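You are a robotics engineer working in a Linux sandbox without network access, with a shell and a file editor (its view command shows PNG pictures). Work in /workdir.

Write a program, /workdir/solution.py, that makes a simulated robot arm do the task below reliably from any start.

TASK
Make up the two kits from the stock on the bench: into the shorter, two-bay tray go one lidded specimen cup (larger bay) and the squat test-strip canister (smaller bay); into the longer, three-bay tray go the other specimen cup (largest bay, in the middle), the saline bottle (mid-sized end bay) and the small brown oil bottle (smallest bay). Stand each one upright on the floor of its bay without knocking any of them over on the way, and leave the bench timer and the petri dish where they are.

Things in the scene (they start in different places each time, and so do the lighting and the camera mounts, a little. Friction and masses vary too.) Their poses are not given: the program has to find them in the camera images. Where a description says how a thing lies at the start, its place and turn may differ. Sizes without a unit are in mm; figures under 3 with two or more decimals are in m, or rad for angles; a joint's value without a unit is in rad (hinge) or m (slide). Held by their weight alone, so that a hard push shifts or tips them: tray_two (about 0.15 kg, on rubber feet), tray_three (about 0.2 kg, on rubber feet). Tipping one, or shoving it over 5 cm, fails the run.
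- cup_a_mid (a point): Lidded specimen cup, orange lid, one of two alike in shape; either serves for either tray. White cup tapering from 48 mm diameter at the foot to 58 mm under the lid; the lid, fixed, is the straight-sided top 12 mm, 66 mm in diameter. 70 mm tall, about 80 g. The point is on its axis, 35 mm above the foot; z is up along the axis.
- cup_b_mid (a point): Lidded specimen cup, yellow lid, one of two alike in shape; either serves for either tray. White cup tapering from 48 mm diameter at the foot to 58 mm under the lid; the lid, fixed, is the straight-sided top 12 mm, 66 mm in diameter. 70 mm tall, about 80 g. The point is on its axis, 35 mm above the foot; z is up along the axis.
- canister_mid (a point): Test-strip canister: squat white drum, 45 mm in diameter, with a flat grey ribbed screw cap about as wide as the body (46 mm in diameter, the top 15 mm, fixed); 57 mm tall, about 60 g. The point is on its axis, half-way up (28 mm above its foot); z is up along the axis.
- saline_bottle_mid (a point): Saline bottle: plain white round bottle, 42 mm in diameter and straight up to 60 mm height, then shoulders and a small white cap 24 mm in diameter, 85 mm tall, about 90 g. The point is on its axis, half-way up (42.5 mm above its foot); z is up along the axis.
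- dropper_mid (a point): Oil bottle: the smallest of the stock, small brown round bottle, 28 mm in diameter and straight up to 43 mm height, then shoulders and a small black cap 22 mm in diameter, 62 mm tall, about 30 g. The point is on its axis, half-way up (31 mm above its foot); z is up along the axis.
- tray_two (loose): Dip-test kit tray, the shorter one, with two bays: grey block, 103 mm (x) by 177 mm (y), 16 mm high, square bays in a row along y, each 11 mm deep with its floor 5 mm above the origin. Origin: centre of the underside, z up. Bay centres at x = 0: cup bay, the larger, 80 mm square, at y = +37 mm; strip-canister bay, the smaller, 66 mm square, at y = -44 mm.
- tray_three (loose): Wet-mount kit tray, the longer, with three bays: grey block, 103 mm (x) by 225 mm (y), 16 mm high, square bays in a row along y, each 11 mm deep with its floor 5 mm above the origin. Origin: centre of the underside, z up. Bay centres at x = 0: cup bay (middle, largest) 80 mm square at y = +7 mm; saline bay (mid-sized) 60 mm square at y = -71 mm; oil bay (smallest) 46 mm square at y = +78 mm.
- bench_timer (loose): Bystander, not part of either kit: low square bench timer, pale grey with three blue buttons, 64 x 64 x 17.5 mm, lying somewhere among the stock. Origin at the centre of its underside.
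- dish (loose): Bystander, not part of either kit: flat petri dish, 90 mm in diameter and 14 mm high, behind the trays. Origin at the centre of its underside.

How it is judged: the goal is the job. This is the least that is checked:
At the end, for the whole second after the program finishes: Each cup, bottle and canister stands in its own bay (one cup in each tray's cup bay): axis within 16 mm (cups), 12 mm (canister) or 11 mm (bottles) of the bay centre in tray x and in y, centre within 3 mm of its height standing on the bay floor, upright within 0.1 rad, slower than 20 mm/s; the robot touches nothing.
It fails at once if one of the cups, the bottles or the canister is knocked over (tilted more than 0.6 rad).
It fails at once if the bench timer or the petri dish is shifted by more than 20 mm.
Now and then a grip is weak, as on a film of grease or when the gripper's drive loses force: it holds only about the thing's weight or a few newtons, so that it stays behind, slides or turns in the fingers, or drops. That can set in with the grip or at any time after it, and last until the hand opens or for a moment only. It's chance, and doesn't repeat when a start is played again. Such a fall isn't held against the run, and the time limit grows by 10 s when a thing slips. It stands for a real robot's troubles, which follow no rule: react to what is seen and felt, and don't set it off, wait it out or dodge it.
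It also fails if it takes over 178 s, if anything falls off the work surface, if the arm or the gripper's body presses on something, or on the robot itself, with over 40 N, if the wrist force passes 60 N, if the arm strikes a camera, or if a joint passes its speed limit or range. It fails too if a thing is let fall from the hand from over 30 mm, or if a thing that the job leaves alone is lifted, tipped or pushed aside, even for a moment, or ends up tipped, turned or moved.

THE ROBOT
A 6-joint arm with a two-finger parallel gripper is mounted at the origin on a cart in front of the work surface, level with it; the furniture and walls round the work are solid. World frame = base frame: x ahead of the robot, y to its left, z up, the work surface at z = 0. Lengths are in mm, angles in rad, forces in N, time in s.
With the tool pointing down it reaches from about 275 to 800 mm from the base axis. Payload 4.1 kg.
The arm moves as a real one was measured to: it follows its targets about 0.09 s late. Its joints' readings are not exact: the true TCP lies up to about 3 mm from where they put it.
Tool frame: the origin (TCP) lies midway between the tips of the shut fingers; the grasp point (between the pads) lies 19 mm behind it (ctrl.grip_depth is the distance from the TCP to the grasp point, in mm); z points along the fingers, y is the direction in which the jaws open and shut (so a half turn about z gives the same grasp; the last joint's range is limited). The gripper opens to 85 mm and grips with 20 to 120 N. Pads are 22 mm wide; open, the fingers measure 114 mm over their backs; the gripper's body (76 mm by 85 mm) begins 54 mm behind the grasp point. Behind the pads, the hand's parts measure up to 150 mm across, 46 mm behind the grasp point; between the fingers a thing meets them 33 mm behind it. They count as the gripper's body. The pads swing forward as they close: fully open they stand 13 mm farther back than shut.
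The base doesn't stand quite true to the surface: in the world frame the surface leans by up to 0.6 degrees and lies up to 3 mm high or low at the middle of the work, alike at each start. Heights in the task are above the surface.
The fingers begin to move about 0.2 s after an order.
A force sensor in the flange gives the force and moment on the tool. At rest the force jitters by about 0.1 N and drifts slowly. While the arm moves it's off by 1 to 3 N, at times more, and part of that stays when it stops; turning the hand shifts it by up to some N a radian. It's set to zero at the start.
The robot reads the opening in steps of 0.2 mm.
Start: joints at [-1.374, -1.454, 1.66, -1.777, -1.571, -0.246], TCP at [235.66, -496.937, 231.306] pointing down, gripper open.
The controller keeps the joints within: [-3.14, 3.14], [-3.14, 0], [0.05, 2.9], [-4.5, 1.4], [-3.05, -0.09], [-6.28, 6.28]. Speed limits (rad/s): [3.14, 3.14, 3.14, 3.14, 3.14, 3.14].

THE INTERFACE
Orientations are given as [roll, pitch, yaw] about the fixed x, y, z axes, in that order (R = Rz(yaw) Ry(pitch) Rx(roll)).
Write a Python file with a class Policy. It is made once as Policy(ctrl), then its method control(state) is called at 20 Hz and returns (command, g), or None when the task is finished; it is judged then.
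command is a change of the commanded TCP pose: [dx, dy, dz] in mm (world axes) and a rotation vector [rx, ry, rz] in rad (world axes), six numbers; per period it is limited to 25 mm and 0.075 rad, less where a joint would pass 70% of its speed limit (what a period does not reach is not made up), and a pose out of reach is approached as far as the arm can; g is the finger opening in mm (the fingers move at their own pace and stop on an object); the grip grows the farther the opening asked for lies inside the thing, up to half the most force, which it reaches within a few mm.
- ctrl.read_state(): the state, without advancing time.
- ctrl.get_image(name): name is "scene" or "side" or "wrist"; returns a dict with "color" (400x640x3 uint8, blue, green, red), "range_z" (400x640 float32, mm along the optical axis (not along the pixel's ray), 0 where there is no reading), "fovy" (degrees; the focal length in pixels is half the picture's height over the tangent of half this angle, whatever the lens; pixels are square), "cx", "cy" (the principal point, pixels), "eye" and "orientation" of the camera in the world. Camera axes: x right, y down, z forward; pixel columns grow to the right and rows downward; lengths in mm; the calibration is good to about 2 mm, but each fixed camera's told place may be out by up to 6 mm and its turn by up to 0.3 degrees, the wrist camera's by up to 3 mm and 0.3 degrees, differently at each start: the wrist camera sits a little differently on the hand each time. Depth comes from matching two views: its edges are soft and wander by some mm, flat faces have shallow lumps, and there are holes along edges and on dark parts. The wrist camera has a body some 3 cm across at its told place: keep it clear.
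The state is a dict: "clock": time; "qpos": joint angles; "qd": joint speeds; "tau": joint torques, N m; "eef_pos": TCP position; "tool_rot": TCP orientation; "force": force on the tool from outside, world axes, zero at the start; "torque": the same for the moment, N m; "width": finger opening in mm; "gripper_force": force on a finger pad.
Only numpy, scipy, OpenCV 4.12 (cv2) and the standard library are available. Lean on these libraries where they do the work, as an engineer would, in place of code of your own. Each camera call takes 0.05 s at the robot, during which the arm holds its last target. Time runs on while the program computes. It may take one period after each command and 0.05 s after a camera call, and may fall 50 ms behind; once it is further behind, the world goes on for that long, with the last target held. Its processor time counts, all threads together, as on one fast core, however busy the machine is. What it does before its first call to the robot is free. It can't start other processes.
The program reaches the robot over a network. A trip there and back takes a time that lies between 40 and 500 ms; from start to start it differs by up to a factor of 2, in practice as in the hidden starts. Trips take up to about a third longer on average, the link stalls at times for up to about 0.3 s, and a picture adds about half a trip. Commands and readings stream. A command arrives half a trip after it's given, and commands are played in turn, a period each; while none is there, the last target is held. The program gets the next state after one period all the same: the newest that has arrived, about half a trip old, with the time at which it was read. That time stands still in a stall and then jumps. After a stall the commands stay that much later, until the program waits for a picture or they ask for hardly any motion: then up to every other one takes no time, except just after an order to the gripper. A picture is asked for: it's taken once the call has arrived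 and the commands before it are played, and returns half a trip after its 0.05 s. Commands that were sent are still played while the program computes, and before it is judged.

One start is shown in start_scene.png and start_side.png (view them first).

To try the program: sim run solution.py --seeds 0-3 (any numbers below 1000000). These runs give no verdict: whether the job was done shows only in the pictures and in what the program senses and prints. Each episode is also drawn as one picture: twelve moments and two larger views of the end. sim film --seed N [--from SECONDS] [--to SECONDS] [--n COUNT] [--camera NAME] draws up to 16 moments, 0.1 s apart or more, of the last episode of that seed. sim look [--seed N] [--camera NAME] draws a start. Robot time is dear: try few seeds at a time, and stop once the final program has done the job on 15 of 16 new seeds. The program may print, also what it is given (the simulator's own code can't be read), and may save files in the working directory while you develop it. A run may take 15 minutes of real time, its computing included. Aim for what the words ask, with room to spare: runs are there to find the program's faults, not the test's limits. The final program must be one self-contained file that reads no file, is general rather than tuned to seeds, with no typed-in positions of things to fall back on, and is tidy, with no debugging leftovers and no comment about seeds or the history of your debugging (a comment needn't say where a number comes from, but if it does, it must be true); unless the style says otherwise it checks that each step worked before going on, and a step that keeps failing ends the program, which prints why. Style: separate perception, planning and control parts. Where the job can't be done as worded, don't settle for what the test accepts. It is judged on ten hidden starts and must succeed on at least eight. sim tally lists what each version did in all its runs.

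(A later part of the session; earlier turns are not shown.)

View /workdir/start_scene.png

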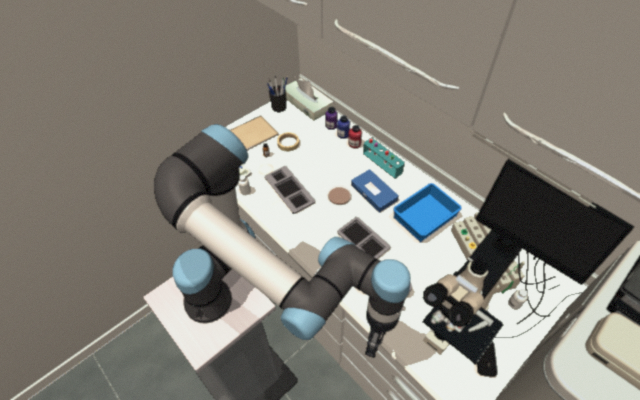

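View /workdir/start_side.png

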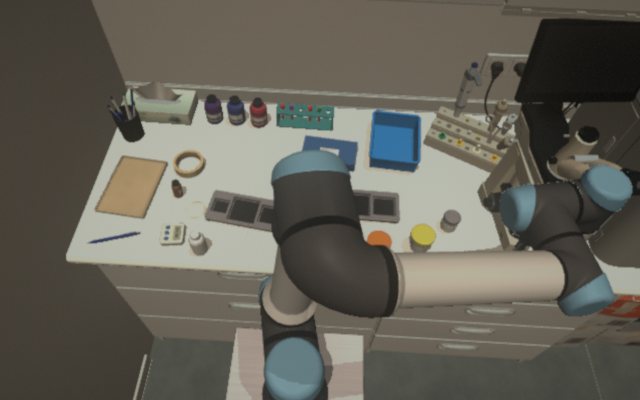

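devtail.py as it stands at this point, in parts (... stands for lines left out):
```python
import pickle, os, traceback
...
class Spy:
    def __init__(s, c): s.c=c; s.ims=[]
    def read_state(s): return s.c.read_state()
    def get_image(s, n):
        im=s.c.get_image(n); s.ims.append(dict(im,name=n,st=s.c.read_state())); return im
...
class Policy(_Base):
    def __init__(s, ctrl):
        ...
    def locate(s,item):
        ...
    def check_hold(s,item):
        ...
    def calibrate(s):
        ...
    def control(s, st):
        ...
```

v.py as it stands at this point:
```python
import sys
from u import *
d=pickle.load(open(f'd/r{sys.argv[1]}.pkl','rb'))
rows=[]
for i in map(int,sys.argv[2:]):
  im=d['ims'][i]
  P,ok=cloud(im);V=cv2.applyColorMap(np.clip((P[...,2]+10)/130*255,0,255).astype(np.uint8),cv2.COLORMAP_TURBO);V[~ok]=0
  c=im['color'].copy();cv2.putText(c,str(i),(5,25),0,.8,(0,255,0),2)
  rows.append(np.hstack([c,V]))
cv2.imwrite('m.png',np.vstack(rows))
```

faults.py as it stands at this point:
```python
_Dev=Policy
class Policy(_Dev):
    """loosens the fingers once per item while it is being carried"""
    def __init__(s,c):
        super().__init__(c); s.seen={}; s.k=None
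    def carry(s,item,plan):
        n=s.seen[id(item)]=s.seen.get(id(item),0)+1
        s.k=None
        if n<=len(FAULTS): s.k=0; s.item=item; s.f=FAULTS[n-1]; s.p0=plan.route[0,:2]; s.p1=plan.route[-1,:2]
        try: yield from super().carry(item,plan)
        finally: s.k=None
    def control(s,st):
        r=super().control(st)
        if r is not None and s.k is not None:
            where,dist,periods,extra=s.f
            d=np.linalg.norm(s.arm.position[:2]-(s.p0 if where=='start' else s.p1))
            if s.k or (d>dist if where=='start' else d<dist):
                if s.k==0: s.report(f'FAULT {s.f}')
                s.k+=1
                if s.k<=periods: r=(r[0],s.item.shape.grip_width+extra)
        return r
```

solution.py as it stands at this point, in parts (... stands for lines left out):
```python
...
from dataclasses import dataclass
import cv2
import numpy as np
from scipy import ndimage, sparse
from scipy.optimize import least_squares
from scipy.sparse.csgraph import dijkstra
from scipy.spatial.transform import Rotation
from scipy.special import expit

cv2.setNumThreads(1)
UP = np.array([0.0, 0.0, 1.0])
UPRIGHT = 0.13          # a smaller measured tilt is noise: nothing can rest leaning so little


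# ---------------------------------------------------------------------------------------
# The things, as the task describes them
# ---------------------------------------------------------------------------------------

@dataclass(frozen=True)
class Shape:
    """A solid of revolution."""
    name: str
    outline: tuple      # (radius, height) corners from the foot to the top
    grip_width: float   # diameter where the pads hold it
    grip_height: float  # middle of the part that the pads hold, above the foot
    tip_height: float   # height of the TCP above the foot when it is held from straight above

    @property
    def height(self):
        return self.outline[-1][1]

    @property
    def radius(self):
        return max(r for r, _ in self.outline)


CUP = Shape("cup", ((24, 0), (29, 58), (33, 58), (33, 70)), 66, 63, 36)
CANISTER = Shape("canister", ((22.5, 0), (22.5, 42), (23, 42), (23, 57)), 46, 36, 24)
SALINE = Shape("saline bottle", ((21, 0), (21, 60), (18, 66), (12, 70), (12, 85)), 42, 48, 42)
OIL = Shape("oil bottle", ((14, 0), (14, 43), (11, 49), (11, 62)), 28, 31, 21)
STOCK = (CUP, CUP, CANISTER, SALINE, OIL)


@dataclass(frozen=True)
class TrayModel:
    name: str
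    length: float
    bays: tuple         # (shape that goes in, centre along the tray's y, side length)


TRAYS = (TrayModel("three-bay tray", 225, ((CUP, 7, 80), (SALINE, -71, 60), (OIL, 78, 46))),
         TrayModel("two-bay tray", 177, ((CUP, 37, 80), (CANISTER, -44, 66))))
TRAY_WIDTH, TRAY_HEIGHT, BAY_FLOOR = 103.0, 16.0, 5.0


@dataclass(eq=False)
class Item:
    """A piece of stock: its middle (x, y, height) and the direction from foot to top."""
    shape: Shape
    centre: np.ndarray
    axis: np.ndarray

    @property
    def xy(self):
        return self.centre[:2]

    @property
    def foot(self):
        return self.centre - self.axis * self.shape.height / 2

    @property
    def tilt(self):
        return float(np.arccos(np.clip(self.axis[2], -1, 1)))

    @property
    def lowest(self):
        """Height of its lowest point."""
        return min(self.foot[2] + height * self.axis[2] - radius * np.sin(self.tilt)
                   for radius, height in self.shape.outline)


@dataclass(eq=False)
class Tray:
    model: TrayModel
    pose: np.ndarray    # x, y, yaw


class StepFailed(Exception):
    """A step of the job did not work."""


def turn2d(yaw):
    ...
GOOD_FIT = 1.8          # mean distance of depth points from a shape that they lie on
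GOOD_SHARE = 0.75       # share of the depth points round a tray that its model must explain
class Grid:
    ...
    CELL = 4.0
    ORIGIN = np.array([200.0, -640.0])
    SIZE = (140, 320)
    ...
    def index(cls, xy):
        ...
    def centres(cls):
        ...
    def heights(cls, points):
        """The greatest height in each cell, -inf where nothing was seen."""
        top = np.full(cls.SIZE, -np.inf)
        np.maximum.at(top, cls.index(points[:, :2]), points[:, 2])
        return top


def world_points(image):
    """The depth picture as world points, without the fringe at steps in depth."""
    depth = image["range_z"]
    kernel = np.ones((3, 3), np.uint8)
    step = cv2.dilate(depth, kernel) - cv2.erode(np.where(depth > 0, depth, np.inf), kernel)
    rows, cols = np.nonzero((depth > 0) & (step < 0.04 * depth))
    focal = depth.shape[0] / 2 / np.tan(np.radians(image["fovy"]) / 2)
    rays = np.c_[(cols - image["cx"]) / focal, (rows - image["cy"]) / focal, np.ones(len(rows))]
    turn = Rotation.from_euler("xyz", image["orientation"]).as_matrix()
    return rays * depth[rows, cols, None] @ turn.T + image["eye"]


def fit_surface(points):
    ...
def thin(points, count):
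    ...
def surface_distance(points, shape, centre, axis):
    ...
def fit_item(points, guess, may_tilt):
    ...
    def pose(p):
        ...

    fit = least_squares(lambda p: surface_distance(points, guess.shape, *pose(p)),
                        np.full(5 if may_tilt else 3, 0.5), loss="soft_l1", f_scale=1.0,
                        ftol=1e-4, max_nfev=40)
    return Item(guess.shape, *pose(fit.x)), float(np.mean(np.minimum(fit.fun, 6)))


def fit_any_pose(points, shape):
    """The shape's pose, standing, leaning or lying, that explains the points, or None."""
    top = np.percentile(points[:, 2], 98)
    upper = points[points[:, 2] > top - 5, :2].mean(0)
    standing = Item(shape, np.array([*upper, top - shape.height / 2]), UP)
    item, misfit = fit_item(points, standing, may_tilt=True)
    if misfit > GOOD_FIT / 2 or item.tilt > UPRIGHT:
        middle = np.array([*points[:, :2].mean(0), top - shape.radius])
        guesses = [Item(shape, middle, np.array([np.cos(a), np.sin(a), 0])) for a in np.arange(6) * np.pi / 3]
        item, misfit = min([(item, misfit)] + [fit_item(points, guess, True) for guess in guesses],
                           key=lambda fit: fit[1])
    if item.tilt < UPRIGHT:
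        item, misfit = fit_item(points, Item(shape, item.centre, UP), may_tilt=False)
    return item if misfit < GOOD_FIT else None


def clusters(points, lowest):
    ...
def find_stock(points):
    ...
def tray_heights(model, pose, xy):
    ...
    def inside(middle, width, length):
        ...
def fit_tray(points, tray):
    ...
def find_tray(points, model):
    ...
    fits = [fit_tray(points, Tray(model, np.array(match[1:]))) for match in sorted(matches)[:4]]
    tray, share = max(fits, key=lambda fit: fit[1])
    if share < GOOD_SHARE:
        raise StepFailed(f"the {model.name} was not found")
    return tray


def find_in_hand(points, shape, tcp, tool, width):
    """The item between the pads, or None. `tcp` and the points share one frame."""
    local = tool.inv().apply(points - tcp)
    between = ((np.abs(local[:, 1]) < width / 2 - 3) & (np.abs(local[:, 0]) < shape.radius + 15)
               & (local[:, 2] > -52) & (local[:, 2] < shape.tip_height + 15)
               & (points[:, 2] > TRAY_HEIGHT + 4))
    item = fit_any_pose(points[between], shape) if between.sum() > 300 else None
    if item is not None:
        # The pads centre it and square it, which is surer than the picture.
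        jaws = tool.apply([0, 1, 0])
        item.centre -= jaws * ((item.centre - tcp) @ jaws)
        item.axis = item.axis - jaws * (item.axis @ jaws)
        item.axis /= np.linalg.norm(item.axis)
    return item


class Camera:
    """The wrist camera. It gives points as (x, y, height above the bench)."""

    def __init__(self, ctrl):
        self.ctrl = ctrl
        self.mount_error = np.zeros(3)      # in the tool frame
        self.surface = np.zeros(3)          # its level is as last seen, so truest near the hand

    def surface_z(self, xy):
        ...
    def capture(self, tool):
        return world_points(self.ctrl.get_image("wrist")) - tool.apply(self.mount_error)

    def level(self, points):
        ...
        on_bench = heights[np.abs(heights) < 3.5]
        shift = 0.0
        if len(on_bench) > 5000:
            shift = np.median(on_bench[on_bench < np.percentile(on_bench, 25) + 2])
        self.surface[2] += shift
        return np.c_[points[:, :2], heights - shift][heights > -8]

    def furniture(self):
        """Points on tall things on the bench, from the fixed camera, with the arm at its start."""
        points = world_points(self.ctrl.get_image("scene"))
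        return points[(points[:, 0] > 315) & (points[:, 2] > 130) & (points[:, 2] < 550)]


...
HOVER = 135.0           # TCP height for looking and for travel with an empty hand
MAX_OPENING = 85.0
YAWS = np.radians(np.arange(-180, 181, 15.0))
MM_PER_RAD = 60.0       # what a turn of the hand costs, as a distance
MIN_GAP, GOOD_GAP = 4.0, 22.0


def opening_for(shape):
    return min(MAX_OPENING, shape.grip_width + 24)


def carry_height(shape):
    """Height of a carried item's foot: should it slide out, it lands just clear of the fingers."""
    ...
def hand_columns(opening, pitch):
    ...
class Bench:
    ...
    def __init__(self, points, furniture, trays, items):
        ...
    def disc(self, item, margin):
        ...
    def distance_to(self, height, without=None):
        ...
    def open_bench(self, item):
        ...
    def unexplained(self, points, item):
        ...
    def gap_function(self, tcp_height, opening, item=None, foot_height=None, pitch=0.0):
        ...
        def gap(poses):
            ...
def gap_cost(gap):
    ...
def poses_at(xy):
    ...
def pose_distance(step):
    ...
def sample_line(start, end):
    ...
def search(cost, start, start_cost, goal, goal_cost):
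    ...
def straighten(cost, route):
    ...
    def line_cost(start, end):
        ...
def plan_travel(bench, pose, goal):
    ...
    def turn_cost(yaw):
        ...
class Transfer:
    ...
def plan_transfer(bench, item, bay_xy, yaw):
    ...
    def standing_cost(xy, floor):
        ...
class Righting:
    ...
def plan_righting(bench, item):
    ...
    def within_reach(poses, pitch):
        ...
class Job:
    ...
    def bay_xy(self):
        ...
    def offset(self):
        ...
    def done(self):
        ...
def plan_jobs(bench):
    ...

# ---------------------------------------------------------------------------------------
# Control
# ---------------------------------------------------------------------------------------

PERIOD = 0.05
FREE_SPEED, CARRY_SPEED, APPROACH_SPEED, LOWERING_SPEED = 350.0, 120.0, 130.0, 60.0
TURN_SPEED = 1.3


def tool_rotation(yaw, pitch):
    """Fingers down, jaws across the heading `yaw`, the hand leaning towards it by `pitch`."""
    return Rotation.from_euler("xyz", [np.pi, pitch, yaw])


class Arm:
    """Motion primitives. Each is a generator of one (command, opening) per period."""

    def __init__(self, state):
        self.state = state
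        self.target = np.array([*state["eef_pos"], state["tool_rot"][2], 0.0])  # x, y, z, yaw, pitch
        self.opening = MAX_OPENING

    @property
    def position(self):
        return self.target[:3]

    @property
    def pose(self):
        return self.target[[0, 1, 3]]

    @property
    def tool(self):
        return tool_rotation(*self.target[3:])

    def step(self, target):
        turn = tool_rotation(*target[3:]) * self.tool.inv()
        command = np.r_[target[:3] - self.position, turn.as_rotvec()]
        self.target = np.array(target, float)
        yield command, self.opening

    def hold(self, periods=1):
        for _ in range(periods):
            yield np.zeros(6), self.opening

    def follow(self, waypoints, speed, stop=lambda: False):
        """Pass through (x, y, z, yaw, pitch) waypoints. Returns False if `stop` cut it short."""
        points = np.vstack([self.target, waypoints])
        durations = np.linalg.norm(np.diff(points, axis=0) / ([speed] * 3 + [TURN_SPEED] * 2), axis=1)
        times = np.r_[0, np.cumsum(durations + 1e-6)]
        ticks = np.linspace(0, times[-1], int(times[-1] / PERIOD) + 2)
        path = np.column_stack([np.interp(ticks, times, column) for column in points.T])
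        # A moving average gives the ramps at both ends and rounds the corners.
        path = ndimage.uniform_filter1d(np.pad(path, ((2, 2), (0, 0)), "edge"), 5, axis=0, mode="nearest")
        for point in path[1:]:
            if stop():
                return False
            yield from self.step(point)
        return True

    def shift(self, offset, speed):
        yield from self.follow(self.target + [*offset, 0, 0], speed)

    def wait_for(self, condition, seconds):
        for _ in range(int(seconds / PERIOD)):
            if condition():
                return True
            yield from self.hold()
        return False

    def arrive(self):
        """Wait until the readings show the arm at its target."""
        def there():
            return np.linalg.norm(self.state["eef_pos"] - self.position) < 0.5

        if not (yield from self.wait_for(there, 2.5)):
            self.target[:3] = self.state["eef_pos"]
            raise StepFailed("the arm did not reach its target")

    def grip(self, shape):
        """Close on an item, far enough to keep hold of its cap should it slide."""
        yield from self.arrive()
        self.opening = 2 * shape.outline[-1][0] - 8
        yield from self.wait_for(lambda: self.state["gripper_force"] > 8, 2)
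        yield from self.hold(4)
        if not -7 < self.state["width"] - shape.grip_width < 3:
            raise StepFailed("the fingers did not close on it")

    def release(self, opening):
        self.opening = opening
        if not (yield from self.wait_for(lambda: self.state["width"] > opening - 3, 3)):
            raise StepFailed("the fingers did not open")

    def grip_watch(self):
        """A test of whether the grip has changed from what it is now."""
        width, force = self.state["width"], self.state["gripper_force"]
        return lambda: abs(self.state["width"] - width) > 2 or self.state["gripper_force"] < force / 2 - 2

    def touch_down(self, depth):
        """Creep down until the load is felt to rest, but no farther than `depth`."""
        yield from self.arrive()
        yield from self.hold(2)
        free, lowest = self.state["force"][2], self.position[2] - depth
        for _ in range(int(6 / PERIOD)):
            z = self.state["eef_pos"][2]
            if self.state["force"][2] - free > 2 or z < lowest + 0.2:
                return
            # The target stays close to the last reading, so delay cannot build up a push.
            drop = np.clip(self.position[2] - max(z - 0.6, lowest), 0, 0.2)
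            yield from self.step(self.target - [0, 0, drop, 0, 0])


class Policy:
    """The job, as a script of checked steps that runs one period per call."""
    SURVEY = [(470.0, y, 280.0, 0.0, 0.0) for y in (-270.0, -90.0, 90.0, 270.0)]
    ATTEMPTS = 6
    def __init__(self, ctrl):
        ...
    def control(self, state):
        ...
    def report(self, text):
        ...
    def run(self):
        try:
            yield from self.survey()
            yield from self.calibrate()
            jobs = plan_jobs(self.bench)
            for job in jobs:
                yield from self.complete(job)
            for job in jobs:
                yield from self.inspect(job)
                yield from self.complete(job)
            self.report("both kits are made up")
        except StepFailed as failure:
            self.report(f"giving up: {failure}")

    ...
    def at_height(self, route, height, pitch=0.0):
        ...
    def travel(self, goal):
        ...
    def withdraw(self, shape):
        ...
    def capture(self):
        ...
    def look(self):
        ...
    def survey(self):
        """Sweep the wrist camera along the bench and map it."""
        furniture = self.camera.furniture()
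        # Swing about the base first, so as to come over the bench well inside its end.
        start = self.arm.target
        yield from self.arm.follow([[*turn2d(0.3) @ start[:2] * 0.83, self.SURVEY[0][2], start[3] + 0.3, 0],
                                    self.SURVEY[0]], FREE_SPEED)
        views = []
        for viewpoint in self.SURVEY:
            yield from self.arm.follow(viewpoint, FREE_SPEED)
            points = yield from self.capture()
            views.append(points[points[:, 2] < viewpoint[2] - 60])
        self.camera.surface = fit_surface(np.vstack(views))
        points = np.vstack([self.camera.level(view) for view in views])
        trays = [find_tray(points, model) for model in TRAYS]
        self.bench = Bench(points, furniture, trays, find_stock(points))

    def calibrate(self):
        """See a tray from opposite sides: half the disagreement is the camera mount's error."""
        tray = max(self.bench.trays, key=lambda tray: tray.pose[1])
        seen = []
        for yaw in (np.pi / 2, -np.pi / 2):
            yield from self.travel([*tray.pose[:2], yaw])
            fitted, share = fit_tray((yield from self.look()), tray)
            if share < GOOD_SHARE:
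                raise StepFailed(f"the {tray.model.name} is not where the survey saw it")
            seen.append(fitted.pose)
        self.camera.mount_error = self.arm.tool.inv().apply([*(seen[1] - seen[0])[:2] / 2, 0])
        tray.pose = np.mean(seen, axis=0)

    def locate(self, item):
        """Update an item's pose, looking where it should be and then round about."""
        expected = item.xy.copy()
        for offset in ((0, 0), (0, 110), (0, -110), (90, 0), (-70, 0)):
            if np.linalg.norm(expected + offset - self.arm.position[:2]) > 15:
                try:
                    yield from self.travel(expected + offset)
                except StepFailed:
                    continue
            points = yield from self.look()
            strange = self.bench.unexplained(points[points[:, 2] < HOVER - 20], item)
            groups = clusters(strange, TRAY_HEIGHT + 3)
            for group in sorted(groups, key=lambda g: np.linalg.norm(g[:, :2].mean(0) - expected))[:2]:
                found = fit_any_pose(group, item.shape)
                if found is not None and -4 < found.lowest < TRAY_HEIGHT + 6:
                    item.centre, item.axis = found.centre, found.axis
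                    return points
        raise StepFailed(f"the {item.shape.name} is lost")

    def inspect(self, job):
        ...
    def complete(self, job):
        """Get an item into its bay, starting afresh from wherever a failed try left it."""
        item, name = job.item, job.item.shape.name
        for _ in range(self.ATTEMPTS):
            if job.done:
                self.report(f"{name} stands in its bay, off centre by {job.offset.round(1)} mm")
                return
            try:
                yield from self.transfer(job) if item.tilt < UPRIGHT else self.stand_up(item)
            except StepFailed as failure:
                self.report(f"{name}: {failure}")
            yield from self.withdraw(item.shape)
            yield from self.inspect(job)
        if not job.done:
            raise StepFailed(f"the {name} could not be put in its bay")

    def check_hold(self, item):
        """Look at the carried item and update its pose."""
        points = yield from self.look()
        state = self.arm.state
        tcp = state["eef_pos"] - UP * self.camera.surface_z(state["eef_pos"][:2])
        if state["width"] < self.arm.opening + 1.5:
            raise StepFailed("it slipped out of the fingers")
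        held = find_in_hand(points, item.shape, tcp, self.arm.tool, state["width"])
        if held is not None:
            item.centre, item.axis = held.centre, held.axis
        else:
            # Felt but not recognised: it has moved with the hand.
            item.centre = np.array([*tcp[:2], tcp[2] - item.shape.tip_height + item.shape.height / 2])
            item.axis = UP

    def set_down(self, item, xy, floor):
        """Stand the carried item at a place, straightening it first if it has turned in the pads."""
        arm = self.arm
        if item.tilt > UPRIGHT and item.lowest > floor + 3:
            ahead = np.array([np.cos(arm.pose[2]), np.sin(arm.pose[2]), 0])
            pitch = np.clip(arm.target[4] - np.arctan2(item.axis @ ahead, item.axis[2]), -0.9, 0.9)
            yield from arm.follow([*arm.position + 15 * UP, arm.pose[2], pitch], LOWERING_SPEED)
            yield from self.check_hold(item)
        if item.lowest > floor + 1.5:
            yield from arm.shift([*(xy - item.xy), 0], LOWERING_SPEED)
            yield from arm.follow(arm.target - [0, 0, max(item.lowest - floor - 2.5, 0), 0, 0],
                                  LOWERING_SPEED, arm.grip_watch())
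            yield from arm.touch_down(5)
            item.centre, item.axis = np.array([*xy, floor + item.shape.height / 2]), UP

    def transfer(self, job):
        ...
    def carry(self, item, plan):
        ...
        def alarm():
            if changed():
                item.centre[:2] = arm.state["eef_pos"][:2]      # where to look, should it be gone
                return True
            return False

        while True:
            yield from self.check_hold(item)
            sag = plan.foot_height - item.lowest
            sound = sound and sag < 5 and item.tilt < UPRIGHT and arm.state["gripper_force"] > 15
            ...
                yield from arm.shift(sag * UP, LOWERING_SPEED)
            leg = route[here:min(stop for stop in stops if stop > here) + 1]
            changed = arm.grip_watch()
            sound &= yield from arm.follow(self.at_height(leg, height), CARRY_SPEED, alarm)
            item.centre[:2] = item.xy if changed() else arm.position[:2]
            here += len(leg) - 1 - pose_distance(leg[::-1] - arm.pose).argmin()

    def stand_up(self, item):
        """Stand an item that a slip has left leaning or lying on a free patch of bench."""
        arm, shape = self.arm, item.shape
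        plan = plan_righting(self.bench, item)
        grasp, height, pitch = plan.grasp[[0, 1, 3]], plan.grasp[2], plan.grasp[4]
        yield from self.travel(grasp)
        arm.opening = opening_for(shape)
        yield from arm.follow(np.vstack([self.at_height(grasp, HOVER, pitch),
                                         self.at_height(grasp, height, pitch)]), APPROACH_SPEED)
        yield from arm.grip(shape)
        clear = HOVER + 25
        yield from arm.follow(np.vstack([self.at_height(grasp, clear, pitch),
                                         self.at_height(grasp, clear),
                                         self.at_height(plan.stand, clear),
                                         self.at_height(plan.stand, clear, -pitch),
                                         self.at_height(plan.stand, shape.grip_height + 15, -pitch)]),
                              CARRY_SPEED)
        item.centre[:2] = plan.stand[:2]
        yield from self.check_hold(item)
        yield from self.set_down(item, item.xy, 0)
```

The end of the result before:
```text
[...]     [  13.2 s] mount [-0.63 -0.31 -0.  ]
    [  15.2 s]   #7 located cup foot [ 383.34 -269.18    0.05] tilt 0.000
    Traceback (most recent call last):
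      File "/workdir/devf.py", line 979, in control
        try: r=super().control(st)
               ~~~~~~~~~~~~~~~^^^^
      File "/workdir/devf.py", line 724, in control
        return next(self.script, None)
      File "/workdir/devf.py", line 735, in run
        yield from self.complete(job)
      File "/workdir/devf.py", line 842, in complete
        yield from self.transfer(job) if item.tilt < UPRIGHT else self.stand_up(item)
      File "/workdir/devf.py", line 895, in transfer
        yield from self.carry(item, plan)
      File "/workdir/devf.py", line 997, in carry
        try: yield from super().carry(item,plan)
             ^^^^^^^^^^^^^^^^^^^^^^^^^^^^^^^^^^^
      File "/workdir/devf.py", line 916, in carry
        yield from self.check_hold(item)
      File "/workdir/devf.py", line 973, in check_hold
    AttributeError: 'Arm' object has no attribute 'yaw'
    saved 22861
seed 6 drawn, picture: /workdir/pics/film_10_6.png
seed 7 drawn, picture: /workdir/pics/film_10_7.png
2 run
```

```bash
cd /workdir; sed -i 's/s.arm.yaw/s.arm.pose[2]/' devtail.py; (cat solution.py devtail.py; echo "FAULTS=[('start',40,8,1.0)]"; cat faults.py) > devf.py; sim run devf.py --seeds 7
```

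```text
seed 7: stopped at 114.93 s: the program stopped with an error, or used up its computing time (114.93 s, 6.09 s of it while the program computed)
  peaks (forces smoothed over 0.04 s; joint_speed as a share of its limit): {'wrist_N': 12.44, 'joint_speed': 0.45}
  printed:
    Traceback (most recent call last):
      File "/workdir/devf.py", line 1000, in control
        r=super().control(st)
      File "/workdir/devf.py", line 985, in control
        pickle.dump(dict(ims=s.spy.ims,log=np.array(s.log)),open(f'd/r{key}.pkl','wb')); print('saved',key)
        ~~~~~~~~~~~^^^^^^^^^^^^^^^^^^^^^^^^^^^^^^^^^^^^^^^^^^^^^^^^^^^^^^^^^^^^^^^^^^^^
    OSError: [Errno 27] File too large
    [   6.1 s] trays [array([485.38, 133.78,  -0.03]), array([ 511.08, -180.21,    0.12])] items [('cup', array([435.24, 305.39])), ('cup', array([ 383.26, -268.68])), ('can', array([ 442.13, -367.25])), ('sal', array([541.43, 410.67])), ('oil', array([ 570.38, -432.36]))]
    [  13.8 s] mount [-0.63 -0.23 -0.  ]
    [  15.8 s]   #7 located cup foot [ 381.84 -268.63    0.06] tilt 0.000
    [  19.2 s]   #8 held foot [ 381.81 -268.49   39.04] relx -0.1 tilt 0.000 w 62.6 f 65 yaw -1.57
    [  19.7 s] FAULT ('start', 40, 8, 1.0)
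    [  20.3 s]   #9 held foot [ 418.79 -230.73    6.38] relx -1.8 tilt 0.092 w 67.0 f 0 yaw -1.57
    [  23.6 s] cup: the hold was poor, so it was set down
    [  25.2 s]   #10 located cup foot [ 393.52 -233.2    23.25] tilt 1.427
    [  26.3 s]   #11 located cup foot [ 394.31 -232.22   23.2 ] tilt 1.429
    [  34.6 s]   #12 held foot [ 401.04 -217.97   30.31] relx -44.0 tilt 0.000 w 62.2 f 65 yaw -3.14
    [  39.2 s]   #13 located cup foot [ 397.45 -218.89    0.1 ] tilt 0.000
    [  40.0 s]   #14 located cup foot [ 398.14 -216.53    0.09] tilt 0.000
    [  43.3 s] cup: it slipped out of the fingers
    [  45.0 s]   #16 located cup foot [ 396.55 -213.35    0.08] tilt 0.000
    [  45.8 s]   #17 located cup foot [ 396.95 -215.77    0.1 ] tilt 0.000
    [  49.2 s]   #18 held foot [ 395.67 -215.74   41.14] relx 1.3 tilt 0.000 w 62.7 f 65 yaw -3.14
    [  50.0 s]   #19 held foot [ 412.9  -202.18   40.81] relx 1.1 tilt 0.000 w 62.7 f 65 yaw -3.14
    [  51.7 s]   #20 held foot [ 505.08 -143.44   40.77] relx 1.4 tilt 0.000 w 62.7 f 65 yaw -3.14
    [  55.7 s]   #21 located cup foot [ 507.87 -144.48    5.57] tilt 0.000
    [  55.7 s] cup stands in its bay, off centre by [ 0.1 -0.7] mm
    [  57.9 s]   #22 located cup foot [439.2  308.56   0.06] tilt 0.000
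    [  61.3 s]   #23 held foot [437.8  308.56  40.97] relx 1.4 tilt 0.000 w 63.1 f 66 yaw -3.14
    [  62.1 s]   #24 held foot [436.5  296.85  40.75] relx 1.4 tilt 0.000 w 63.1 f 66 yaw -3.14
    [  62.4 s] FAULT ('start', 40, 8, 1.0)
    [  63.2 s] cup: it slipped out of the fingers
    [  65.0 s]   #26 located cup foot [455.86 228.82  16.32] tilt 0.000
    [  65.8 s]   #27 located cup foot [456.71 229.54  16.44] tilt 0.000
    [  66.6 s]   #28 located cup foot [456.71 231.78  16.39] tilt 0.000
    [  69.5 s]   #29 held foot [455.39 231.77  41.55] relx 1.3 tilt 0.000 w 63.2 f 66 yaw -3.14
    [  71.0 s]   #30 held foot [485.99 140.47  41.26] relx 1.4 tilt 0.000 w 63.2 f 66 yaw -3.14
    [  74.8 s]   #31 located cup foot [489.25 139.73   5.4 ] tilt 0.000
    [  74.8 s] cup stands in its bay, off centre by [ 1.4 -0.8] mm
    [  77.5 s]   #32 located canister foot [ 440.08 -368.48   -0.89] tilt 0.000
    [  80.9 s]   #33 held foot [ 439.86 -369.16   40.62] relx 0.8 tilt 0.000 w 44.0 f 61 yaw -1.83
    [  81.3 s] FAULT ('start', 40, 8, 1.0)
    [  82.1 s]   #34 held foot [ 471.14 -312.46   -0.66] relx 0.9 tilt 0.000 w 46.9 f 0 yaw -1.83
    [  82.1 s] canister: the hold was poor, so it was set down
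    [  83.7 s]   #35 located canister foot [ 470.33 -311.73   -0.86] tilt 0.000
    [  84.5 s]   #36 located canister foot [ 470.5  -312.01   -0.79] tilt 0.000
    [  87.9 s]   #37 held foot [ 470.37 -312.44   40.48] relx 0.5 tilt 0.000 w 44.0 f 61 yaw -1.83
    [  88.6 s]   #38 held foot [ 471.58 -309.53   40.09] relx 0.4 tilt 0.000 w 44.0 f 61 yaw -1.83
    [  90.1 s]   #39 held foot [ 517.2  -224.43   40.16] relx 0.3 tilt 0.000 w 44.0 f 61 yaw -1.83
    [  94.7 s]   #40 located canister foot [ 517.11 -223.57    4.69] tilt 0.000
    [  94.7 s] canister stands in its bay, off centre by [1.  0.2] mm
    [  98.3 s]   #41 located oil bottle foot [ 570.23 -433.77   -0.03] tilt 0.000
    [ 102.0 s]   #42 held foot [ 570.22 -433.62   48.45] relx 0.1 tilt 0.000 w 25.7 f 59 yaw 1.57
    [ 102.4 s] FAULT ('start', 40, 8, 1.0)
    [ 103.2 s]   #43 held foot [ 517.22 -369.54   49.18] relx 0.0 tilt 0.000 w 15.6 f 0 yaw 1.57
    [ 107.1 s] oil bottle: the hold was poor, so it was set down
    [ 108.9 s]   #44 located oil bottle foot [ 512.03 -420.74   14.01] tilt 1.587
    [ 110.0 s]   #45 located oil bottle foot [ 510.44 -420.58   13.83] tilt 1.586
    [ 110.0 s] oil bottle: there is no room to stand it up
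    [ 110.9 s]   #46 located oil bottle foot [ 510.83 -419.78   13.42] tilt 1.568
    [ 110.9 s] oil bottle: there is no room to stand it up
    [ 112.0 s]   #47 located oil bottle foot [ 510.91 -419.8    13.53] tilt 1.574
    [ 112.0 s] oil bottle: there is no room to stand it up
    [ 113.0 s]   #48 located oil bottle foot [ 510.39 -420.08   13.65] tilt 1.577
    [ 113.0 s] oil bottle: there is no room to stand it up
    [ 113.9 s]   #49 located oil bottle foot [ 509.93 -419.93   13.82] tilt 1.585
    [ 113.9 s] oil bottle: there is no room to stand it up
    [ 114.9 s]   #50 located oil bottle foot [ 510.2  -420.01   13.63] tilt 1.578
    [ 114.9 s] giving up: the oil bottle could not be put in its bay
seed 7 drawn, picture: /workdir/pics/film_11_7.png
1 run
```

```bash
cd /workdir; sim film --seed 7 --from 19.7 --to 21.3 --n 12 --camera wrist; sim film --seed 7 --from 102.4 --to 103.6 --n 12 --camera wrist; sim film --seed 7 --from 21 --to 44 --n 16 --camera scene; ls -la d pics
```

```text
picture: /workdir/pics/part_0_7.png
picture: /workdir/pics/part_1_7.png
picture: /workdir/pics/part_2_7.png
d:
total 383092
drwxr-xr-x 2 agent agent     4096 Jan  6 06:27 .
drwxr-xr-x 4 agent agent     4096 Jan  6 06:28 ..
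-rw-r--r-- 1 agent agent  5377571 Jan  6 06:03 p0.pkl
-rw-r--r-- 1 agent agent 57503918 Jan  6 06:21 r02012.pkl
-rw-r--r-- 1 agent agent 57494142 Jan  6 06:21 r03980.pkl
-rw-r--r-- 1 agent agent 57489670 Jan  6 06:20 r13550.pkl
-rw-r--r-- 1 agent agent 67108864 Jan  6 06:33 r22861.pkl
-rw-r--r-- 1 agent agent 16163967 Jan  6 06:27 r91093.pkl
-rw-r--r-- 1 agent agent 57486550 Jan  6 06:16 r92738.pkl
-rw-r--r-- 1 agent agent 57503710 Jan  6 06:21 r97447.pkl
-rw-r--r-- 1 agent agent 16135054 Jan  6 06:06 s1.pkl

pics:
total 7892
drwxr-xr-x 2 agent agent   4096 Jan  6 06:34 .
drwxr-xr-x 4 agent agent   4096 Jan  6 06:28 ..
-rw-r--r-- 1 agent agent 575729 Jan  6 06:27 film_10_6.png
-rw-r--r-- 1 agent agent 593599 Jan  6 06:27 film_10_7.png
-rw-r--r-- 1 agent agent 558914 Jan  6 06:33 film_11_7.png
-rw-r--r-- 1 agent agent 527042 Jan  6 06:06 film_3_0.png
-rw-r--r-- 1 agent agent 573465 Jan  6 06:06 film_3_1.png
-rw-r--r-- 1 agent agent 547405 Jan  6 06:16 film_4_1.png
-rw-r--r-- 1 agent agent 552755 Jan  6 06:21 film_8_2.png
-rw-r--r-- 1 agent agent 539967 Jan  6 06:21 film_8_3.png
-rw-r--r-- 1 agent agent 585047 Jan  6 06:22 film_8_4.png
-rw-r--r-- 1 agent agent 617959 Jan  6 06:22 film_8_5.png
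-rw-r--r-- 1 agent agent 295085 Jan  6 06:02 look_1.png
-rw-r--r-- 1 agent agent 299386 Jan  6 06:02 look_2.png
-rw-r--r-- 1 agent agent 301218 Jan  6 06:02 look_3.png
-rw-r--r-- 1 agent agent 249153 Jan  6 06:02 look_4.png
-rw-r--r-- 1 agent agent 406770 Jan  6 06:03 look_5.png
-rw-r--r-- 1 agent agent 283532 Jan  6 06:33 part_0_7.png
-rw-r--r-- 1 agent agent  92009 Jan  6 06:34 part_1_7.png
-rw-r--r-- 1 agent agent 440791 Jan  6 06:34 part_2_7.png
```

View /workdir/pics/part_0_7.png

View /workdir/pics/part_1_7.png

View /workdir/pics/part_2_7.png

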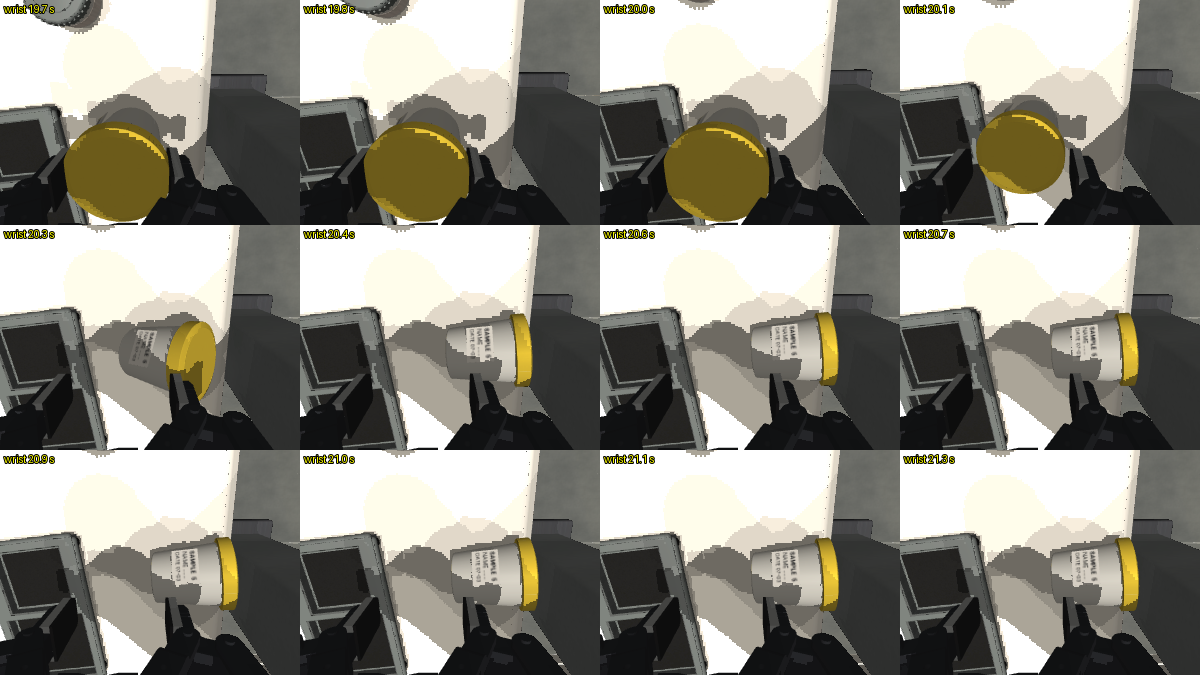

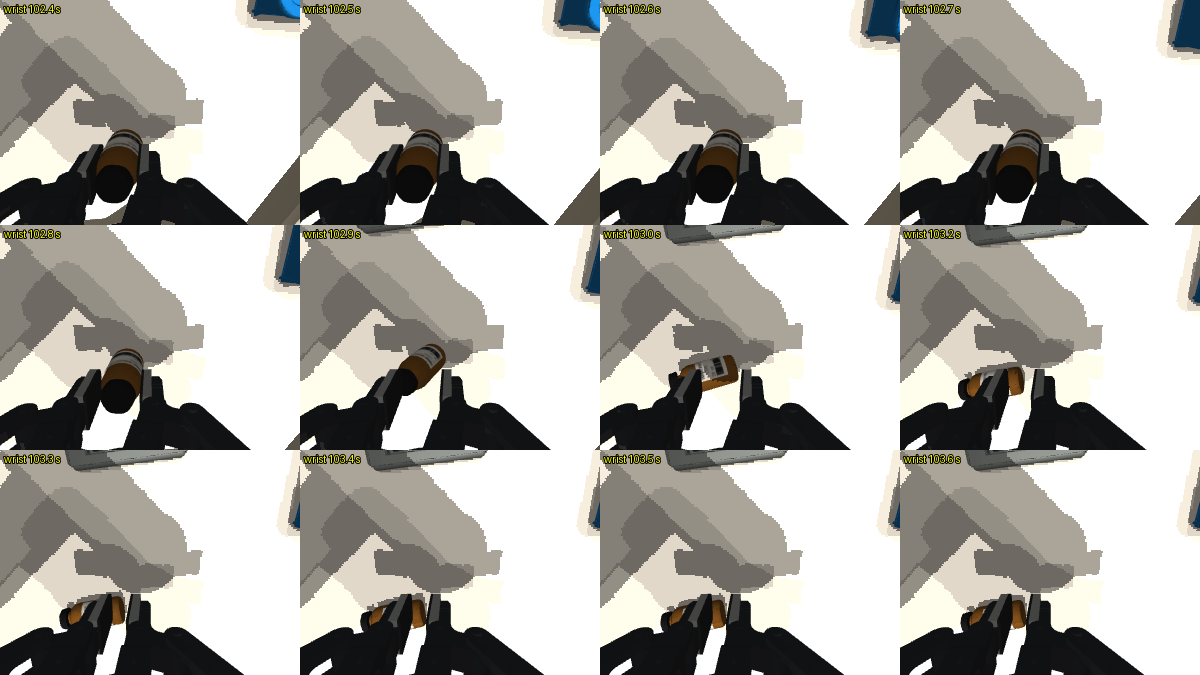

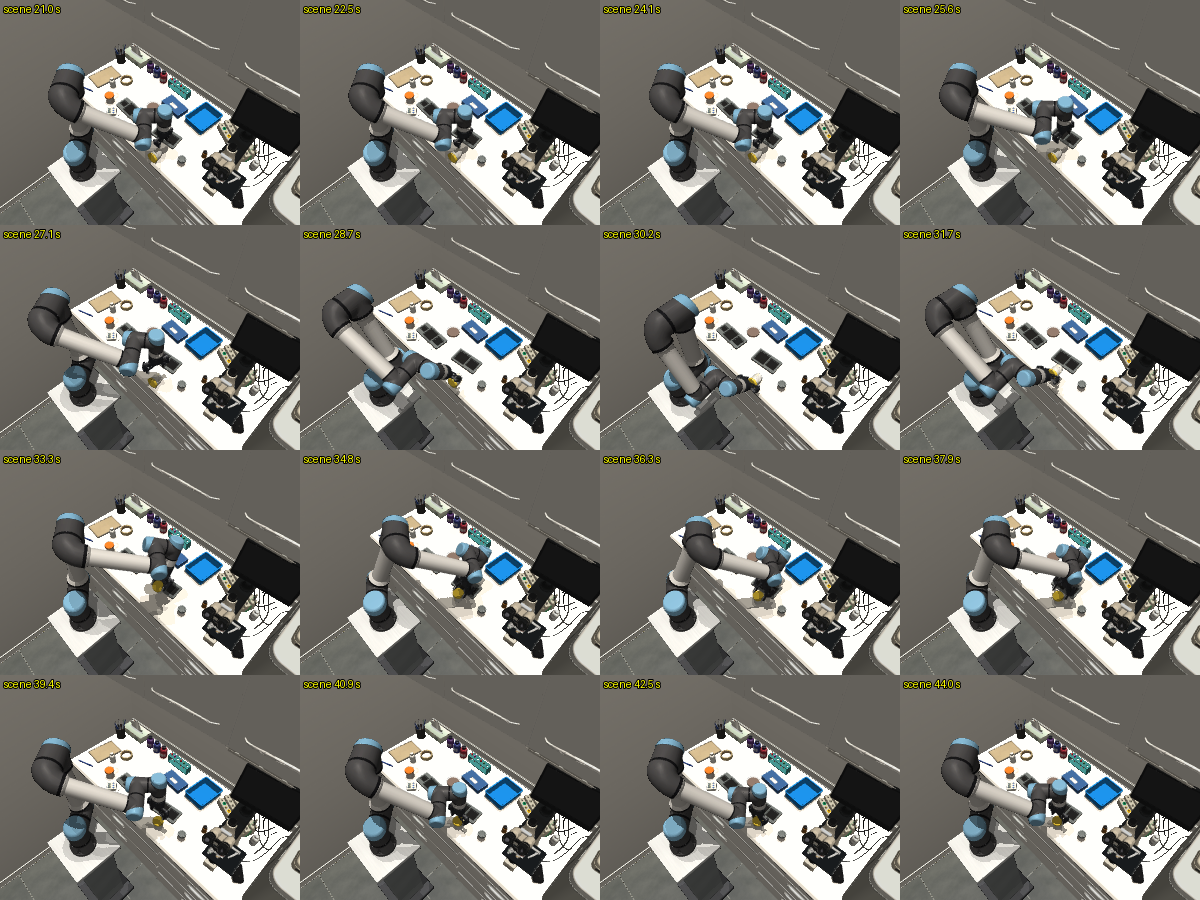

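```bash
cd /workdir; rm d/r22861.pkl d/r91093.pkl; python3 - <<'E'
s=open('solution.py').read()
def rep(a,b):
    global s
    assert s.count(a)==1,a
    s=s.replace(a,b)
def between(a,b,new):
    global s
    i=s.index(a); j=s.index(b,i) if b else len(s)
    s=s[:i]+new+s[j:]

between("def find_in_hand","class Camera",'''def find_in_hand(points, shape, tcp, tool, width):
    """The pose of the item between the pads. `tcp` and the points share one frame."""
    local = tool.inv().apply(points - tcp)
    points = points[(np.abs(local[:, 1]) < width / 2 - 3) & (np.abs(local[:, 0]) < shape.radius + 15)
                    & (local[:, 2] > -52) & (local[:, 2] < shape.tip_height + 15)
                    & (points[:, 2] > TRAY_HEIGHT + 4)]
    if len(points) < 200:
        return None
    item = fit_any_pose(points, shape) or standing_under(points, shape)
    # The pads centre it and square it, which is surer than the picture.
    jaws = tool.apply([0, 1, 0])
    axis = item.axis - jaws * (item.axis @ jaws)
    return Item(shape, item.centre - jaws * ((item.centre - tcp) @ jaws), axis / np.linalg.norm(axis))


''')
rep('''"""The pose of the item between the pads. `tcp`''','''"""The item between the pads, or None. `tcp`''')
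between("def fit_any_pose","        guesses = [",'''def standing_under(points, shape):
    """The shape, upright, with its top at the highest of the points."""
    top = np.percentile(points[:, 2], 98)
    xy = points[points[:, 2] > top - 5, :2].mean(0)
    return Item(shape, np.array([*xy, top - shape.height / 2]), UP)


def fit_any_pose(points, shape):
    """The shape's pose, standing, leaning or lying, that explains the points, or None."""
    item, misfit = fit_item(points, standing_under(points, shape), may_tilt=True)
    if misfit > GOOD_FIT / 2 or item.tilt > UPRIGHT:
        middle = np.array([*points[:, :2].mean(0), np.percentile(points[:, 2], 98) - shape.radius])
''')
rep('''def world_points(image):''','''def optics(image):
    """A picture's focal length and the rotation from its camera to the world."""
    return (image["range_z"].shape[0] / 2 / np.tan(np.radians(image["fovy"]) / 2),
            Rotation.from_euler("xyz", image["orientation"]).as_matrix())


def world_points(image):''')
rep('''    focal = depth.shape[0] / 2 / np.tan(np.radians(image["fovy"]) / 2)
''','''    focal, turn = optics(image)
''')
rep('''    turn = Rotation.from_euler("xyz", image["orientation"]).as_matrix()
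''','')
rep('''        return world_points(self.ctrl.get_image("wrist")) - tool.apply(self.mount_error)
''','''        self.image = self.ctrl.get_image("wrist")
        return world_points(self.image) - tool.apply(self.mount_error)
''')
rep('''so truest near the hand
''','''so truest near the hand
        self.image = None
''')
rep('''    def furniture(self):''','''    def darker_end(self, item):
        """The direction to a lying item's darker end in the last picture."""
        focal, turn = optics(self.image)
        grey = cv2.cvtColor(self.image["color"], cv2.COLOR_BGR2GRAY)

        def brightness(direction):
            point = item.centre + direction * (item.shape.height / 2 - 7) + UP * item.shape.radius
            x, y, z = (point + UP * self.surface_z(point[:2]) - self.image["eye"]) @ turn
            pixel = (self.image["cx"] + focal * x / z, self.image["cy"] + focal * y / z)
            return cv2.getRectSubPix(grey, (7, 7), pixel).mean()

        return min((item.axis, -item.axis), key=brightness)

    def furniture(self):''')
rep('''                    item.centre, item.axis = found.centre, found.axis
''','''                    item.centre, item.axis = found.centre, found.axis
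                    if item.shape is CANISTER and item.tilt > LYING:
                        item.axis = self.camera.darker_end(item)    # its ends differ only in colour
''')
rep('''leaning so little
''','''leaning so little
LYING = 1.0             # tilt beyond which a thing is on its side
''')

between("@dataclass\nclass Righting","@dataclass(eq=False)\nclass Job",'''@dataclass
class Righting:
    grasp: np.ndarray       # (x, y, yaw) of the hand on the item
    height: float
    pitch: float            # 0 if the item is only to be laid down where there is more room
    place: np.ndarray       # (x, y, yaw) of the hand where it puts the item down


def plan_righting(bench, item):
    """Take a tilted item with the hand pitched by half the tilt, so as to pitch it as far back.

    Where the pitched hand does not fit, the item is first moved, as it lies, to where it does.
    """
    shape, opening = item.shape, opening_for(item.shape)
    spots = bench.cells[bench.open_bench(item) & (bench.inland > 70)][::5]
    places = np.c_[np.repeat(spots, len(YAWS), axis=0), np.tile(YAWS, len(spots))]

    def cost_at(poses, height, pitch, spare):
        ahead = np.stack([np.cos(poses[..., 2]), np.sin(poses[..., 2])], -1)
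        wrist = np.linalg.norm(poses[..., :2] + 300 * np.sin(pitch) * ahead, axis=-1)
        gap = bench.gap_function(height, opening, item, pitch=pitch)(poses)
        return np.where((wrist > 330) & (wrist < 740), 60 * gap_cost(gap - spare), np.inf)

    half = item.tilt / 2
    place_cost = {pitch: cost_at(places, 15, pitch, 10) for pitch in (half, -half)}
    place_cost[0] = place_cost[half] + place_cost[-half] + cost_at(places, 6, 0, 30) + 2000
    heading = np.arctan2(item.axis[1], item.axis[0])
    reverse = heading - np.copysign(np.pi, heading)
    grasps = [(heading, half), (reverse, -half)]
    if item.tilt > LYING:
        grasps += [(heading, 0), (reverse, 0)]
    options = []
    for yaw, pitch in grasps:
        tcp = item.foot + item.axis * shape.grip_height + tool_rotation(yaw, pitch).apply([0, 0, 16])
        grasp, height = np.array([*tcp[:2], yaw]), max(tcp[2], 6 + 8 * abs(pitch))
        cost = cost_at(grasp, height, pitch, 0) + place_cost[-pitch] + pose_distance(places - grasp)
        options.append((cost.min(), Righting(grasp, height, pitch, places[cost.argmin()])))
    cost, righting = min(options, key=lambda option: option[0])
    if not np.isfinite(cost):
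        raise StepFailed("there is no room to stand it up")
    return righting


''')
tr='''def tool_rotation(yaw, pitch):
    """Fingers down, jaws across the heading `yaw`, the hand leaning towards it by `pitch`."""
    return Rotation.from_euler("xyz", [np.pi, pitch, yaw])


'''
rep(tr,'')
rep("def opening_for(shape):",tr+"def opening_for(shape):")
rep('''[-1][0] - 8
        yield from self.wait_for(lambda: self.state["gripper_force"] > 8, 2)
        yield from self.hold(4)
''','''[-1][0] - 10
        if not (yield from self.wait_for(lambda: self.state["gripper_force"] > FIRM_GRIP, 2.5)):
            raise StepFailed("the fingers got no firm grip")
        yield from self.hold(4)
''')
rep('''TURN_SPEED = 1.3
''','''TURN_SPEED = 1.3
FIRM_GRIP = 15.0        # N on a pad
''')
rep('''arm.state["gripper_force"] > 15''','''arm.state["gripper_force"] > FIRM_GRIP''')
rep("SURVEY = [(470.0, y, 280.0, 0.0, 0.0) for y in (-270.0, -90.0, 90.0, 270.0)]","SURVEY = np.array([(480, y, 305, 0, 0) for y in np.linspace(-370, 310, 5)])")
between("        views = []\n","    def locate(",'''        views = []
        for sweep in (self.SURVEY, self.SURVEY[::-1] - (40, -40, 40, 0, 0)):
            for viewpoint in sweep:
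                yield from self.arm.follow(viewpoint, FREE_SPEED)
                points = yield from self.capture()
                views.append(points[points[:, 2] < viewpoint[2] - 60])
            try:
                self.camera.surface = fit_surface(np.vstack(views))
                points = np.vstack([self.camera.level(view) for view in views])
                trays = [find_tray(points, model) for model in TRAYS]
                self.bench = Bench(points, furniture, trays, find_stock(points))
                return
            except StepFailed as failure:
                self.report(f"survey: {failure}")
        raise StepFailed("the survey keeps failing")

    def measure_tray(self, tray, yaw):
        yield from self.travel([*tray.pose[:2], yaw])
        for _ in range(3):
            fitted, share = fit_tray((yield from self.look()), tray)
            if share > GOOD_SHARE:
                return fitted.pose
        raise StepFailed(f"the {tray.model.name} is not where the survey saw it")

    def measure_trays(self):
        """Measure the trays from close by, the first from opposite sides.

        Half the disagreement between those two views is the error of the camera's mount.
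        """
        first, second = sorted(self.bench.trays, key=lambda tray: -tray.pose[1])
        one = yield from self.measure_tray(first, np.pi / 2)
        other = yield from self.measure_tray(first, -np.pi / 2)
        self.camera.mount_error = self.arm.tool.inv().apply([*(other - one)[:2] / 2, 0])
        first.pose = (one + other) / 2
        second.pose = yield from self.measure_tray(second, -np.pi / 2)

''')
rep("self.calibrate()","self.measure_trays()")
between('''        if state["width"] < self.arm.opening + 1.5''',"    def set_down",'''        held = find_in_hand(points, item.shape, tcp, self.arm.tool, state["width"])
        if held is None or state["width"] < self.arm.opening + 2.5:
            raise StepFailed("it slipped out of the fingers")
        item.centre, item.axis = held.centre, held.axis

''')
between("    def stand_up",None,'''    def stand_up(self, item):
        """Stand an item that a slip has left leaning or lying on a free patch of bench."""
        arm, plan = self.arm, plan_righting(self.bench, item)
        yield from self.travel(plan.grasp)
        route = plan_travel(self.bench, plan.grasp, plan.place)
        arm.opening = opening_for(item.shape)
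        yield from arm.follow(self.at_height(plan.grasp, HOVER, plan.pitch), APPROACH_SPEED)
        yield from arm.follow(self.at_height(plan.grasp, plan.height, plan.pitch), APPROACH_SPEED)
        yield from arm.grip(item.shape)
        low = item.shape.grip_height + 12 if plan.pitch else plan.height - item.lowest + 3
        clear = HOVER + 20
        way = np.vstack([self.at_height(plan.grasp, clear, plan.pitch), self.at_height(route, clear),
                         self.at_height(plan.place, clear, -plan.pitch)])
        if not (yield from arm.follow(way, APPROACH_SPEED, arm.grip_watch())):
            item.centre[:2] = arm.position[:2]
            yield from self.check_hold(item)
            yield from arm.follow(self.at_height(plan.place, clear, -plan.pitch), APPROACH_SPEED)
        yield from arm.follow(self.at_height(plan.place, low, -plan.pitch), APPROACH_SPEED)
        item.centre[:2] = plan.place[:2]
        if plan.pitch:
            yield from self.check_hold(item)
            yield from self.set_down(item, item.xy, 0)
        else:
            yield from arm.touch_down(6)
''')
rep('''            for job in jobs:
                yield from self.inspect(job)
                yield from self.complete(job)
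''','''            for job in sorted(jobs, key=lambda job: job.bay_xy[1]):
                yield from self.inspect(job)
                yield from self.complete(job)
                self.report(f"{job.item.shape.name} stands in its bay of the {job.tray.model.name}, "
                            f"off centre by {job.offset.round(1)} mm")
''')
rep('''                self.report(f"{name} stands in its bay, off centre by {job.offset.round(1)} mm")
''','')
open('solution.py','w').write(s)

t=open('devtail.py').read()
t=t.replace("calibrate","measure_trays")
t=t.replace("s.ims.append(dict(im,name=n,st=s.c.read_state()))","s.ims.append(dict(im,name=n,st=s.c.read_state()))")
t=t.replace("            pickle.dump(dict(ims=s.spy.ims,","            ims=[dict(i,color=cv2.imencode('.jpg',i['color'])[1],range_z=(i['range_z']*20).clip(0,65535).astype(np.uint16)) for i in s.spy.ims[:100]]\n            pickle.dump(dict(ims=ims,")
open('devtail.py','w').write(t)
v=open('v.py').read().replace("im=d['ims'][i]","im=d['ims'][i];im['color']=cv2.imdecode(im['color'],1);im['range_z']=im['range_z']/20.")
open('v.py','w').write(v)
E
cat > faults.py <<'E'
_Dev=Policy
class Policy(_Dev):
    """loosens the fingers once per item while it is being carried"""
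    def __init__(s,c):
        super().__init__(c); s.seen={}; s.k=None
    def carry(s,item,plan):
        n=s.seen[id(item)]=s.seen.get(id(item),0)+1
        s.k=None
        if n==1: s.k=0; s.item=item; s.f=FAULTS[(len(s.seen)-1)%len(FAULTS)]; s.p0=plan.route[0,:2]; s.p1=plan.route[-1,:2]
        try: yield from super().carry(item,plan)
        finally: s.k=None
    def control(s,st):
        if s.k and s.k<=s.f[2]: st=dict(st,gripper_force=60.,width=s.w0)
        r=super().control(st)
        if r is not None and s.k is not None:
            where,dist,periods,a,b=s.f
            d=np.linalg.norm(s.arm.position[:2]-(s.p0 if where=='start' else s.p1))
            if s.k or (d>dist if where=='start' else d<dist):
                if s.k==0: s.report(f'FAULT {s.f}'); s.w0=st['width']
                s.k+=1
                if s.k<=periods: r=(r[0],s.item.shape.grip_width+a+(b-a)*s.k/periods)
        return r
E
(cat solution.py devtail.py; echo "FAULTS=[('start',10,14,-1.2,0.5)]"; cat faults.py) > devf.py; sim run devf.py --seeds 6
```

```text
seed 6: ran (54.58 s, 5.35 s of it while the program computed)
  peaks (forces smoothed over 0.04 s; joint_speed as a share of its limit): {'wrist_N': 11.71, 'joint_speed': 0.47}
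  printed:
    [   7.5 s] trays [array([545.18, -95.66,   6.23]), array([440.71, 129.09,  -0.03])] items [('cup', array([371.88, 269.39])), ('cup', array([ 540.25, -345.33])), ('can', array([455.72, 403.19])), ('sal', array([ 400.58, -235.59])), ('oil', array([ 360.13, -390.9 ]))]
    [  16.6 s] mount [-0.71  1.14  0.  ]
    [  18.5 s]   #9 located cup foot [372.11 271.88   0.43] tilt 0.000
    [  22.0 s]   #10 held foot [372.11 270.22  41.48] relx 1.7 tilt 0.000 w 62.7 f 65 yaw -1.57
    [  22.8 s]   #11 held foot [375.28 262.94  41.38] relx 1.6 tilt 0.000 w 62.7 f 65 yaw -1.57
    [  22.9 s] FAULT ('start', 10, 14, -1.2, 0.5)
    [  24.1 s] cup: it slipped out of the fingers
    [  25.9 s]   #13 located cup foot [423.72 259.07   0.57] tilt 0.000
    [  26.9 s]   #14 located cup foot [424.42 260.02   0.46] tilt 0.000
    [  27.7 s]   #15 located cup foot [425.27 259.59   0.44] tilt 0.000
    [  31.2 s]   #16 held foot [425.25 258.69  41.41] relx 0.9 tilt 0.000 w 62.4 f 65 yaw -1.57
    [  32.7 s]   #17 held foot [443.64 166.44  41.25] relx 0.7 tilt 0.000 w 62.4 f 65 yaw -1.57
    [  36.9 s]   #18 located cup foot [443.05 168.99   5.93] tilt 0.000
    [  38.9 s]   #19 located saline bottle foot [ 400.83 -235.46    0.28] tilt 0.000
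    [  42.5 s]   #20 held foot [ 400.82 -235.63   50.41] relx 0.2 tilt 0.000 w 38.8 f 60 yaw -1.57
    [  42.6 s] FAULT ('start', 10, 14, -1.2, 0.5)
    [  43.6 s]   #21 held foot [ 454.24 -279.11   43.78] relx 69.5 tilt 2.322 w 42.3 f 0 yaw -1.57
    [  43.6 s] saline bottle: the hold was poor, so it was set down
    [  45.8 s]   #22 located saline bottle foot [ 451.37 -335.8    20.94] tilt 1.570
    [  46.9 s]   #23 located saline bottle foot [ 450.61 -335.34   20.75] tilt 1.575
    [  46.9 s] saline bottle: there is no room to stand it up
    [  48.2 s]   #24 located saline bottle foot [ 449.87 -335.4    20.68] tilt 1.573
    [  48.2 s] saline bottle: there is no room to stand it up
    [  49.4 s]   #25 located saline bottle foot [ 450.71 -335.36   20.65] tilt 1.571
    [  49.4 s] saline bottle: there is no room to stand it up
    [  50.5 s]   #26 located saline bottle foot [ 450.7  -335.35   20.86] tilt 1.575
    [  50.5 s] saline bottle: there is no room to stand it up
    [  51.8 s]   #27 located saline bottle foot [ 450.3  -336.     20.59] tilt 1.568
    [  51.8 s] saline bottle: there is no room to stand it up
    [  52.9 s]   #28 located saline bottle foot [ 450.09 -335.97   20.66] tilt 1.570
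    [  52.9 s] giving up: the saline bottle could not be put in its bay
    saved 91093
seed 6 drawn, picture: /workdir/pics/film_12_6.png
1 run
```

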